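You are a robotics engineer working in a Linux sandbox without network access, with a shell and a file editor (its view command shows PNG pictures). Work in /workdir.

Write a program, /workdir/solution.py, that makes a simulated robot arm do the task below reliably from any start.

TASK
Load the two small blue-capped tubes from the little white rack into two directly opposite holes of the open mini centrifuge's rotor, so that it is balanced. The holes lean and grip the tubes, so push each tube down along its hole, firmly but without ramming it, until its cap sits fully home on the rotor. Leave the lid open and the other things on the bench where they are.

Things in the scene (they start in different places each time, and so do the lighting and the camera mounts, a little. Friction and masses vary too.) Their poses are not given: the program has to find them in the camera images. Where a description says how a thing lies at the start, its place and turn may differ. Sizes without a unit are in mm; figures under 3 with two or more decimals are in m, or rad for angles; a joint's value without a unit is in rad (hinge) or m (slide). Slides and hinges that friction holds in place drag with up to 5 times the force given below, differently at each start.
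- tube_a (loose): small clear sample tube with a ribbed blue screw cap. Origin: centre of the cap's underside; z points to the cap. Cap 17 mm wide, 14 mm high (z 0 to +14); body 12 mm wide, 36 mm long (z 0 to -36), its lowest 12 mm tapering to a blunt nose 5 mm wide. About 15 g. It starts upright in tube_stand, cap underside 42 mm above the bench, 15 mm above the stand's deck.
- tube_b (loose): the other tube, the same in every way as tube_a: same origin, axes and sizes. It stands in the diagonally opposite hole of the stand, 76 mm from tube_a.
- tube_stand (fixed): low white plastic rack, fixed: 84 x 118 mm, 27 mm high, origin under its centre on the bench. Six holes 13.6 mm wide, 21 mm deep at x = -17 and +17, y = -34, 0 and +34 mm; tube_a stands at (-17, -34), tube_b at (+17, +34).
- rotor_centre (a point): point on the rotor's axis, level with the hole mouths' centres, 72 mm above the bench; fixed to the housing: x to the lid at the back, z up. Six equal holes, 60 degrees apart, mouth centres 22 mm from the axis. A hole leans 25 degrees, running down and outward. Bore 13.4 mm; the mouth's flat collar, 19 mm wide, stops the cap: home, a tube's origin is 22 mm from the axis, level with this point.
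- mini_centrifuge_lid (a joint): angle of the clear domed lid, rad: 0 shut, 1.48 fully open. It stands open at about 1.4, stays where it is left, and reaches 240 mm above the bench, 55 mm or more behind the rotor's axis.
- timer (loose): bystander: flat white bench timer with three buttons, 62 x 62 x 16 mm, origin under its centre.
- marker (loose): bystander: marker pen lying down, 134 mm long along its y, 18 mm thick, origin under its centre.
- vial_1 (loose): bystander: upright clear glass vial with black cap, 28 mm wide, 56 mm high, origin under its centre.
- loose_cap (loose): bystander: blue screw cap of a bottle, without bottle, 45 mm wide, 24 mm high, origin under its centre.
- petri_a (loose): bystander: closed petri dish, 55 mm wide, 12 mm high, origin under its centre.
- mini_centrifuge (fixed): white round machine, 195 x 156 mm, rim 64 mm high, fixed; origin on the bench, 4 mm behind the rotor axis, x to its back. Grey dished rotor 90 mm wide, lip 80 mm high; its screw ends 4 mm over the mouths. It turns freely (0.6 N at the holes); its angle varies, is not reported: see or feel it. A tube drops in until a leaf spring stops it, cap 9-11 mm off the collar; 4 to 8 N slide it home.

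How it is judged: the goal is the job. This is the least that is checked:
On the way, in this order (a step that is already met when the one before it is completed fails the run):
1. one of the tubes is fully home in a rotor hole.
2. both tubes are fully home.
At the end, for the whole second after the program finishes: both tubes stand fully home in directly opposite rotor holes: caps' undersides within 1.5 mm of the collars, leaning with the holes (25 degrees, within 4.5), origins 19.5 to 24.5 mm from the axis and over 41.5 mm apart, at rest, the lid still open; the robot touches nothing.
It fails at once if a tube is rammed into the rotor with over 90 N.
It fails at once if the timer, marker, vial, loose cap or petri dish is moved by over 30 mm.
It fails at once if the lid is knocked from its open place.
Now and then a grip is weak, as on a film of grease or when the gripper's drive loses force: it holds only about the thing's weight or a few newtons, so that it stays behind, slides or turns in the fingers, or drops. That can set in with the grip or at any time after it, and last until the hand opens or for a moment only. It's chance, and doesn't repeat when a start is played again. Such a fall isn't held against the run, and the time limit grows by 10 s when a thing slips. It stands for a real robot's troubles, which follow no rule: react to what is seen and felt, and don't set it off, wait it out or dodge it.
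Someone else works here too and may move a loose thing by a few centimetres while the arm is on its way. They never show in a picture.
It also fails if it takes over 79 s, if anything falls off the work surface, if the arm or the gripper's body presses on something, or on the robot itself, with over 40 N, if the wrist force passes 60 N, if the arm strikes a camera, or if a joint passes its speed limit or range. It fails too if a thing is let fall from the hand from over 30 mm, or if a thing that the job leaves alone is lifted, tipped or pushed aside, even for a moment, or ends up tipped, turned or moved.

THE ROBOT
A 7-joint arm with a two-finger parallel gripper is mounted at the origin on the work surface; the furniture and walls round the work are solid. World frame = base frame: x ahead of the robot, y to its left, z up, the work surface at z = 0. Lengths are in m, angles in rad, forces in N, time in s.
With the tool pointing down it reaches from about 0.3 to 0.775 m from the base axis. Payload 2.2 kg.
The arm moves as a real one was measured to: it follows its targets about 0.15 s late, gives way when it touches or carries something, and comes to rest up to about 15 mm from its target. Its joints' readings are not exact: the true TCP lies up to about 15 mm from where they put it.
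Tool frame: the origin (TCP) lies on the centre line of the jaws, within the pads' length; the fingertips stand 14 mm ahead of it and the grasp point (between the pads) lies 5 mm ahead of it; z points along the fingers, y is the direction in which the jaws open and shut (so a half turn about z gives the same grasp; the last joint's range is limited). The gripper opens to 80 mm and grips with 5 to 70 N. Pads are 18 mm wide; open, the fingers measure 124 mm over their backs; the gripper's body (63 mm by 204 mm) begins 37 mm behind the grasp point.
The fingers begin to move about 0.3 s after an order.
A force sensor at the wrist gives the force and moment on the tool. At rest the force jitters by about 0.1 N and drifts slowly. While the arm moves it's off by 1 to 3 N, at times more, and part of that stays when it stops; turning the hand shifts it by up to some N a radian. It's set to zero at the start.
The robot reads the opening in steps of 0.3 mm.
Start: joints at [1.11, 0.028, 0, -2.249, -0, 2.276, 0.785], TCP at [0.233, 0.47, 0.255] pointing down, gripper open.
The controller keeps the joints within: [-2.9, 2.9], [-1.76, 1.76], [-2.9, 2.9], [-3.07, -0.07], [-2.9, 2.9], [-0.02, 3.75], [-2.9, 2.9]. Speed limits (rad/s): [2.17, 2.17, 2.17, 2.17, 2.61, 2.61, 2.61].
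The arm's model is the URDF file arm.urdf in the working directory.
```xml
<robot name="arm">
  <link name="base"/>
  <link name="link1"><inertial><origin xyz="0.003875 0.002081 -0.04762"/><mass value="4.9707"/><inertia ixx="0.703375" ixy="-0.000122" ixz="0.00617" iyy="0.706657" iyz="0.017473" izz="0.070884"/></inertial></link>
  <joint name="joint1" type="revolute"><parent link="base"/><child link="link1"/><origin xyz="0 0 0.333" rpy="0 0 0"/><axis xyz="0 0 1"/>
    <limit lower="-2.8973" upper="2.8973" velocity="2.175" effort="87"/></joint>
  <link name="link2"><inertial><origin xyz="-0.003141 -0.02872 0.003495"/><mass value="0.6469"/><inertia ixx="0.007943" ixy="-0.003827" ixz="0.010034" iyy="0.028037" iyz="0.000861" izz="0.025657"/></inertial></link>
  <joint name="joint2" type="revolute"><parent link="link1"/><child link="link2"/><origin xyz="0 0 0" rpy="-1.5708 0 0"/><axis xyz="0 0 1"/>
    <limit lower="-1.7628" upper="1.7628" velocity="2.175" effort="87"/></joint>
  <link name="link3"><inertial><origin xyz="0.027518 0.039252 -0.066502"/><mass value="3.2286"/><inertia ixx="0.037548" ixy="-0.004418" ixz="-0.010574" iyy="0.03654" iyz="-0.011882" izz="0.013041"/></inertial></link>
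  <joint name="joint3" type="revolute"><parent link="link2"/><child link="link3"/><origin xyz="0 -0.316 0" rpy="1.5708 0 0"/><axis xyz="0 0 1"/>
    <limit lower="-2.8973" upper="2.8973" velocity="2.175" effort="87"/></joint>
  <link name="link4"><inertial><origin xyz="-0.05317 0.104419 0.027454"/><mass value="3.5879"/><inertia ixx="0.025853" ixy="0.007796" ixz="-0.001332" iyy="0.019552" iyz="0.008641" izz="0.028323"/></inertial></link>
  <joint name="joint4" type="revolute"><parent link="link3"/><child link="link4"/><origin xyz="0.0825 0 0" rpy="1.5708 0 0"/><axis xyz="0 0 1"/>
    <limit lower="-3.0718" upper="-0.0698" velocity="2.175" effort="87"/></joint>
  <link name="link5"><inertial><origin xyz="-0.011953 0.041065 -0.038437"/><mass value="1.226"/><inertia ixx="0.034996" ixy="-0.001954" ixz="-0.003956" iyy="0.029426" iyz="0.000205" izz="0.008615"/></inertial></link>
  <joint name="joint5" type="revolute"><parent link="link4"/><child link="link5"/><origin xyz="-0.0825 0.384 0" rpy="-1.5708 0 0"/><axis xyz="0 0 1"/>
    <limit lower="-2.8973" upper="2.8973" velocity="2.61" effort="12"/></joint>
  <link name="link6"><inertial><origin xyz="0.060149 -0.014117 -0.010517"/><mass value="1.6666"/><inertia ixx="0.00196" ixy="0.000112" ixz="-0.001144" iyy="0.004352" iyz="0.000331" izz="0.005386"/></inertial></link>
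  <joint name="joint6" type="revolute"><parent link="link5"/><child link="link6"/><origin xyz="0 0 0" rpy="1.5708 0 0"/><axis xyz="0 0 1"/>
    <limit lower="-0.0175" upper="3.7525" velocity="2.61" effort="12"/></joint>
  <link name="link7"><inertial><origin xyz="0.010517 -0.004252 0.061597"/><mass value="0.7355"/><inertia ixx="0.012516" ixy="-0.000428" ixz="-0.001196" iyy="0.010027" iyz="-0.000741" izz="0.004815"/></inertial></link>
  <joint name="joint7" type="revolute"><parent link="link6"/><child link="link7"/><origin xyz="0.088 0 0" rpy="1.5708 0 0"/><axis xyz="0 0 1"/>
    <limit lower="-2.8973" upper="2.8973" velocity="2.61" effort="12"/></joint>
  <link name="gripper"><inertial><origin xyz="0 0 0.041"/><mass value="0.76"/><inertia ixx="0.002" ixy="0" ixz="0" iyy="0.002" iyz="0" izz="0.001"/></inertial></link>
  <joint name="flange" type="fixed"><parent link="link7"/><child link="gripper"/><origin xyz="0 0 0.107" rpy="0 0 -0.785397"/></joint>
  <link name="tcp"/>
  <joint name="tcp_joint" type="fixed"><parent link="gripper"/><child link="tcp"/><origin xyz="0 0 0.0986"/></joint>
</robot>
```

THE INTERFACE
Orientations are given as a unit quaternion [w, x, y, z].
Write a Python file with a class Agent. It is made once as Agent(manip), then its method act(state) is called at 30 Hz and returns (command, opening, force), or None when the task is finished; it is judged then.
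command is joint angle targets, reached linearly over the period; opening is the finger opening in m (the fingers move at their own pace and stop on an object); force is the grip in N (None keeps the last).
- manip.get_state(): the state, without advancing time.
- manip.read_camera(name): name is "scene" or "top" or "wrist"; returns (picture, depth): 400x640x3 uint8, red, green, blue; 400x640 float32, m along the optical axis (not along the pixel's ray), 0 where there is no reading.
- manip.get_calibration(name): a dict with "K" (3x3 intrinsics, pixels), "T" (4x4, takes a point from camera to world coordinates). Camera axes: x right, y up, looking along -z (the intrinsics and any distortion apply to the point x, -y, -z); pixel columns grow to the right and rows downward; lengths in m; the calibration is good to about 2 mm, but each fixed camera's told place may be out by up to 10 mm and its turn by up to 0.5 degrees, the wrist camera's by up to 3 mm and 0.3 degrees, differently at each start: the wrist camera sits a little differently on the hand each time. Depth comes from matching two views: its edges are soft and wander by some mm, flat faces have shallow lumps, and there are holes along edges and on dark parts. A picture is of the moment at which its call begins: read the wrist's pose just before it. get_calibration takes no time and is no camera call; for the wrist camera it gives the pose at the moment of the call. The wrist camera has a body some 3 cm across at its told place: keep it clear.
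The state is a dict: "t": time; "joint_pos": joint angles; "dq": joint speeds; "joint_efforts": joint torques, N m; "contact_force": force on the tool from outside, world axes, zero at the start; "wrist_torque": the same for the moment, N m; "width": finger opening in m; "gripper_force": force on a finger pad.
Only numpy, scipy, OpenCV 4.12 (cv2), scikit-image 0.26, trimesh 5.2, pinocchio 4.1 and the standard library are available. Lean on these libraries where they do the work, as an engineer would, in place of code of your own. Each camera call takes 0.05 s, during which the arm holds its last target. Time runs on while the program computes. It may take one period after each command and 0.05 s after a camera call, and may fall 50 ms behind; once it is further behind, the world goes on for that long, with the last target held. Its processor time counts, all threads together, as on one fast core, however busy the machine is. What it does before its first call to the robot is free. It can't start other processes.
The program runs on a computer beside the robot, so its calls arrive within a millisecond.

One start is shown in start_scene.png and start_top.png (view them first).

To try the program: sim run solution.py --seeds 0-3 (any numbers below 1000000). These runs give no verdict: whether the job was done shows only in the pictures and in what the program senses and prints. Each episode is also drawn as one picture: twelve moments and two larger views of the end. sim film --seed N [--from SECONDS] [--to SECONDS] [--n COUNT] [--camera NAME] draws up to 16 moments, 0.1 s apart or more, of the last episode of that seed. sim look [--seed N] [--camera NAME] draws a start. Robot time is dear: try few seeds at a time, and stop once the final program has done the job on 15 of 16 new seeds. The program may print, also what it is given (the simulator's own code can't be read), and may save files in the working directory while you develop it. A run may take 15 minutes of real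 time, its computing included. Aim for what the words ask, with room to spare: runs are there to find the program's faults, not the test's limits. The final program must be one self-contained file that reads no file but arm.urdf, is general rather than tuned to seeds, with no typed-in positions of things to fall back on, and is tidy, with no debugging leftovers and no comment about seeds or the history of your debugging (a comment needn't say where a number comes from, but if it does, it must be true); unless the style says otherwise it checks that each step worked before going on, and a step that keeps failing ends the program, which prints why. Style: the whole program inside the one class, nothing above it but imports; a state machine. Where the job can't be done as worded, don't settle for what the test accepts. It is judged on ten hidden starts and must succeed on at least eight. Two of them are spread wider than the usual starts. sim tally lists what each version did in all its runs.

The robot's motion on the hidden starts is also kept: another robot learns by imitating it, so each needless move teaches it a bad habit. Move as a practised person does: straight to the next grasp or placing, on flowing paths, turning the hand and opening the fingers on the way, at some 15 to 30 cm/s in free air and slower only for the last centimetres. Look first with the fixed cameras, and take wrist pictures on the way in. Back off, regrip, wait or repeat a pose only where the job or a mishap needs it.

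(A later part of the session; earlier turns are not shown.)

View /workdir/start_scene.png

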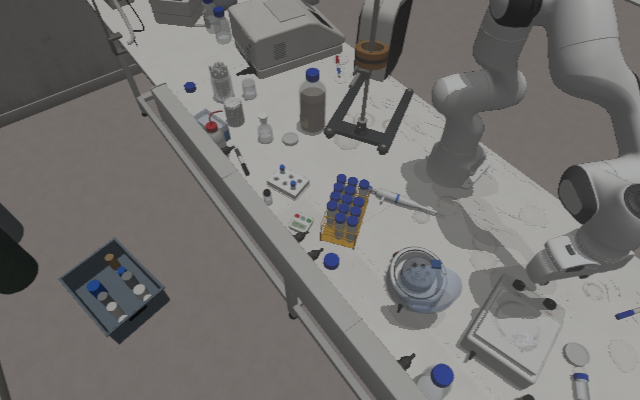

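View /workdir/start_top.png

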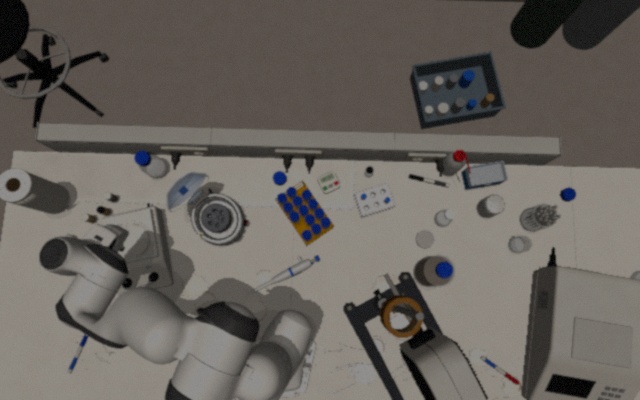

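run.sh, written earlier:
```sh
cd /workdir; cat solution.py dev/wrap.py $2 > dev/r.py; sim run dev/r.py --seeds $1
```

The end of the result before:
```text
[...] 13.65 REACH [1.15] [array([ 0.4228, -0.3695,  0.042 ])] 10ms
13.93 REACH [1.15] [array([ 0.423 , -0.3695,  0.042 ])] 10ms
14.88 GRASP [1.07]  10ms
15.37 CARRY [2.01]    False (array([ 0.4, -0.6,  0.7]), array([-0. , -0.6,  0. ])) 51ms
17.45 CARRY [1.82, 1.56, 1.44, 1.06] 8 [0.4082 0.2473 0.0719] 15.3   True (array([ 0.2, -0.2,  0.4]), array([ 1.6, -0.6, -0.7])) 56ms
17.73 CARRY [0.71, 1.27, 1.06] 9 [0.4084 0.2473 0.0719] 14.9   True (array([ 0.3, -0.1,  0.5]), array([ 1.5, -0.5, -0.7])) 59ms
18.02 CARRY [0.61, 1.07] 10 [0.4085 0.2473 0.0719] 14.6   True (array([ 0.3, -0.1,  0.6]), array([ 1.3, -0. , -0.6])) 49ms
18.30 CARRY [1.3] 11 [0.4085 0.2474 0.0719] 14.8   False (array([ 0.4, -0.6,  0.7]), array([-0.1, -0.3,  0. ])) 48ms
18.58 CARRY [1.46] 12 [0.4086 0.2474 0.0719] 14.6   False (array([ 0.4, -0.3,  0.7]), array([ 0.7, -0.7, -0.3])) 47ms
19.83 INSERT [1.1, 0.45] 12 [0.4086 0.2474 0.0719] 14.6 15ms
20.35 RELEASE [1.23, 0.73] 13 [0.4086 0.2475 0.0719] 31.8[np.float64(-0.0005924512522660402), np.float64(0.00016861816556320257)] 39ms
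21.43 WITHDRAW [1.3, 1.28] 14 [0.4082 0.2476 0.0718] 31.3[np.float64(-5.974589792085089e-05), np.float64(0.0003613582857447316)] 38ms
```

```bash
cd /workdir; cat > dev/ed.py <<'E'
def edit(*pairs,f='solution.py'):
    s=open(f).read()
    for a,b in zip(pairs[::2],pairs[1::2]):
        assert s.count(a)==1,(s.count(a),a)
        s=s.replace(a,b)
    open(f,'w').write(s)
E
PYTHONPATH=dev python - <<'E'
from ed import edit
edit('''            origins = self.find_racked(view, self.racked[0])
            if not origins:
                return None
            shift = np.linalg.norm(origins[0] - self.racked[0])
            if len(self.racked) > len(origins) and np.linalg.norm(origins[0] - self.racked[1]) < 0.025:
                return None
            self.racked[:len(origins)] = origins[:2 - self.loaded]
''','''            origins = self.find_racked(view, self.racked[0], self.racked[1:])
            if not origins:
                return None
            shift, self.racked[0] = np.linalg.norm(origins[0] - self.racked[0]), origins[0]
''','''        standing = self.find_racked(view, self.slot)
        if len(standing) > len(self.racked):
            self.racked = standing
        elif standing and all(np.linalg.norm(standing[0] - other) > 0.02 for other in self.racked):
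            self.racked.insert(0, standing[0])
''','''        self.racked = self.find_racked(view, self.slot, self.racked) + self.racked
''','''    def find_racked(self, view, near):
        """Origins of the tubes that stand in the rack in plain view, nearest first."""''','''    def find_racked(self, view, near, besides):
        """Origins of the tubes that stand in the rack in plain view, besides known ones, nearest first."""''',
'cap.size > 1.0 and','cap.size > 0.9 and',
'''np.linalg.norm(origin - near) < 0.11]''','''np.linalg.norm(origin - near) < 0.11
                   and all(np.linalg.norm(origin - other) > 0.025 for other in besides)]''',
'''            strays = self.find_strays(view if name == "wrist" else self.look_from(name))''','''            strays = self.find_strays(view if name == "wrist" else self.look_from(name), self.stray)''',
'''    def find_strays(self, view):
        """Caps within reach that were not there at the start and are not the loaded one, largest first."""''','''    def find_strays(self, view, near):
        """Caps round a point that were not there at the start and are not the loaded one, nearest first."""''',
'''-0.025 < cap.centre[2] < 0.16 and np.hypot(*cap.centre[:2]) < 0.78
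''','''-0.025 < cap.centre[2] < 0.16 and np.hypot(*(cap.centre - near)[:2]) < 0.35
''','key=lambda cap: -cap.size)','key=lambda cap: np.linalg.norm(cap.centre - near))',
'''sorted(self.find_strays(view), key=lambda cap: np.linalg.norm(cap.centre - near))''','self.find_strays(view, near)',
'''        yield from self.let_go()
        view = self.look()
''','''        if self.stray is None:
            self.stray = self.pose(self.target).translation
        yield from self.let_go()
        view = self.look()
''','''        tool = self.pose(self.sensed["joint_pos"])
        self.held = tool''','''        tool, self.stray = self.pose(self.sensed["joint_pos"]), None
        self.held = tool''',
'[::2, ::2] < 0.005]','[::2, ::2] < 0.012]',
'''            slid = origin - self.held[0]
            if max(np.linalg.norm(slid), np.linalg.norm(slid - self.BODY_LENGTH * (axis - self.held[1]))) > 0.002:
''','''            if np.linalg.norm(origin - self.held[0]) > 0.0022 or axis @ self.held[1] < np.cos(np.radians(4.5)):
''')
E
OPENBLAS_NUM_THREADS=1 python dev/off2.py | grep CARRY | sed 's/\].*\(True\|False\)/ \1/'; time bash dev/run.sh 2-5
```

```text
seed 2: stopped at 12.49 s: the force at the wrist passed 60 N (12.49 s, 0.07 s of it while the program computed)
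  peaks (forces smoothed over 0.04 s; joint_speed as a share of its limit): {'wrist_N': 84.6, 'joint_speed': 1.01}
  printed:
    REACH@0.1 GRASP@4.1 CARRY@4.8 INSERT@8.3 RELEASE@9.7 CHECK@10.1 [gap 0.4] REACH@10.2 
seed 3: ran (23.02 s, 0.05 s of it while the program computed)
  peaks (forces smoothed over 0.04 s; joint_speed as a share of its limit): {'wrist_N': 18.03, 'joint_speed': 0.66}
  printed:
    REACH@0.1 GRASP@4.5 CARRY@5.2 INSERT@8.7 RELEASE@10.1 CHECK@10.5 [gap 0.3] REACH@10.6 GRASP@14.3 CARRY@15.0 INSERT@18.6 RELEASE@20.4 CHECK@20.8 [gap 0.3] WITHDRAW@20.9 [gap 0.1] [gap 0.4] Both tubes are home in opposite holes.
    key 1891384 t 21.6667
seed 4: stopped at 11.87 s: the force at the wrist passed 60 N (11.87 s, 0.07 s of it while the program computed)
  peaks (forces smoothed over 0.04 s; joint_speed as a share of its limit): {'wrist_N': 89.04, 'joint_speed': 1.01}
  printed:
    REACH@0.1 GRASP@4.3 CARRY@5.0 INSERT@8.7 Recovering: the tube caught on the hole's mouth.
    CARRY@9.5 Recovering: the tube sits too askew in the fingers.
    RERACK@9.9 
seed 5: ran (27.91 s, 0.06 s of it while the program computed)
  peaks (forces smoothed over 0.04 s; joint_speed as a share of its limit): {'wrist_N': 18.59, 'joint_speed': 1.0}
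  printed:
    REACH@0.1 GRASP@4.3 CARRY@5.0 INSERT@8.7 RELEASE@10.4 CHECK@10.8 [gap 0.2] REACH@10.9 GRASP@14.9 CARRY@15.6 INSERT@20.1 RELEASE@21.7 CHECK@22.1 [gap 1.8] Recovering: a tube stands proud of its collar.
    PRESS@22.2 CHECK@25.7 [gap 0.5] WITHDRAW@25.8 [gap 0.2] [gap 0.6] Both tubes are home in opposite holes.
    key 1632612 t 26.5583
seed 2 drawn, picture: /workdir/pics/film_16_2.png
seed 3 drawn, picture: /workdir/pics/film_16_3.png
seed 4 drawn, picture: /workdir/pics/film_16_4.png
seed 5 drawn, picture: /workdir/pics/film_16_5.png
4 run
Traceback (most recent call last):
  File "/workdir/dev/off2.py", line 7, in <module>
    print(f[11:18],round(t1-t,3),a.rotor,np.degrees(a.lid_angle).round(),a.racked,len(a.obstacles),a.goal.round(2),a.find_pair(a.look_from('scene')),[c.centre for n in('top','scene','wrist') for c in a.find_strays(a.look_from(n)) if np.linalg.norm(c.centre-a.racked,axis=1).min()>.04])
                                                                                                                                                                                                        ~~~~~~~~~~~~~^^^^^^^^^^^^^^^^
TypeError: Agent.find_strays() missing 1 required positional argument: 'near'

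real	2m42.246s
user	0m0.063s
sys	0m0.024s
```

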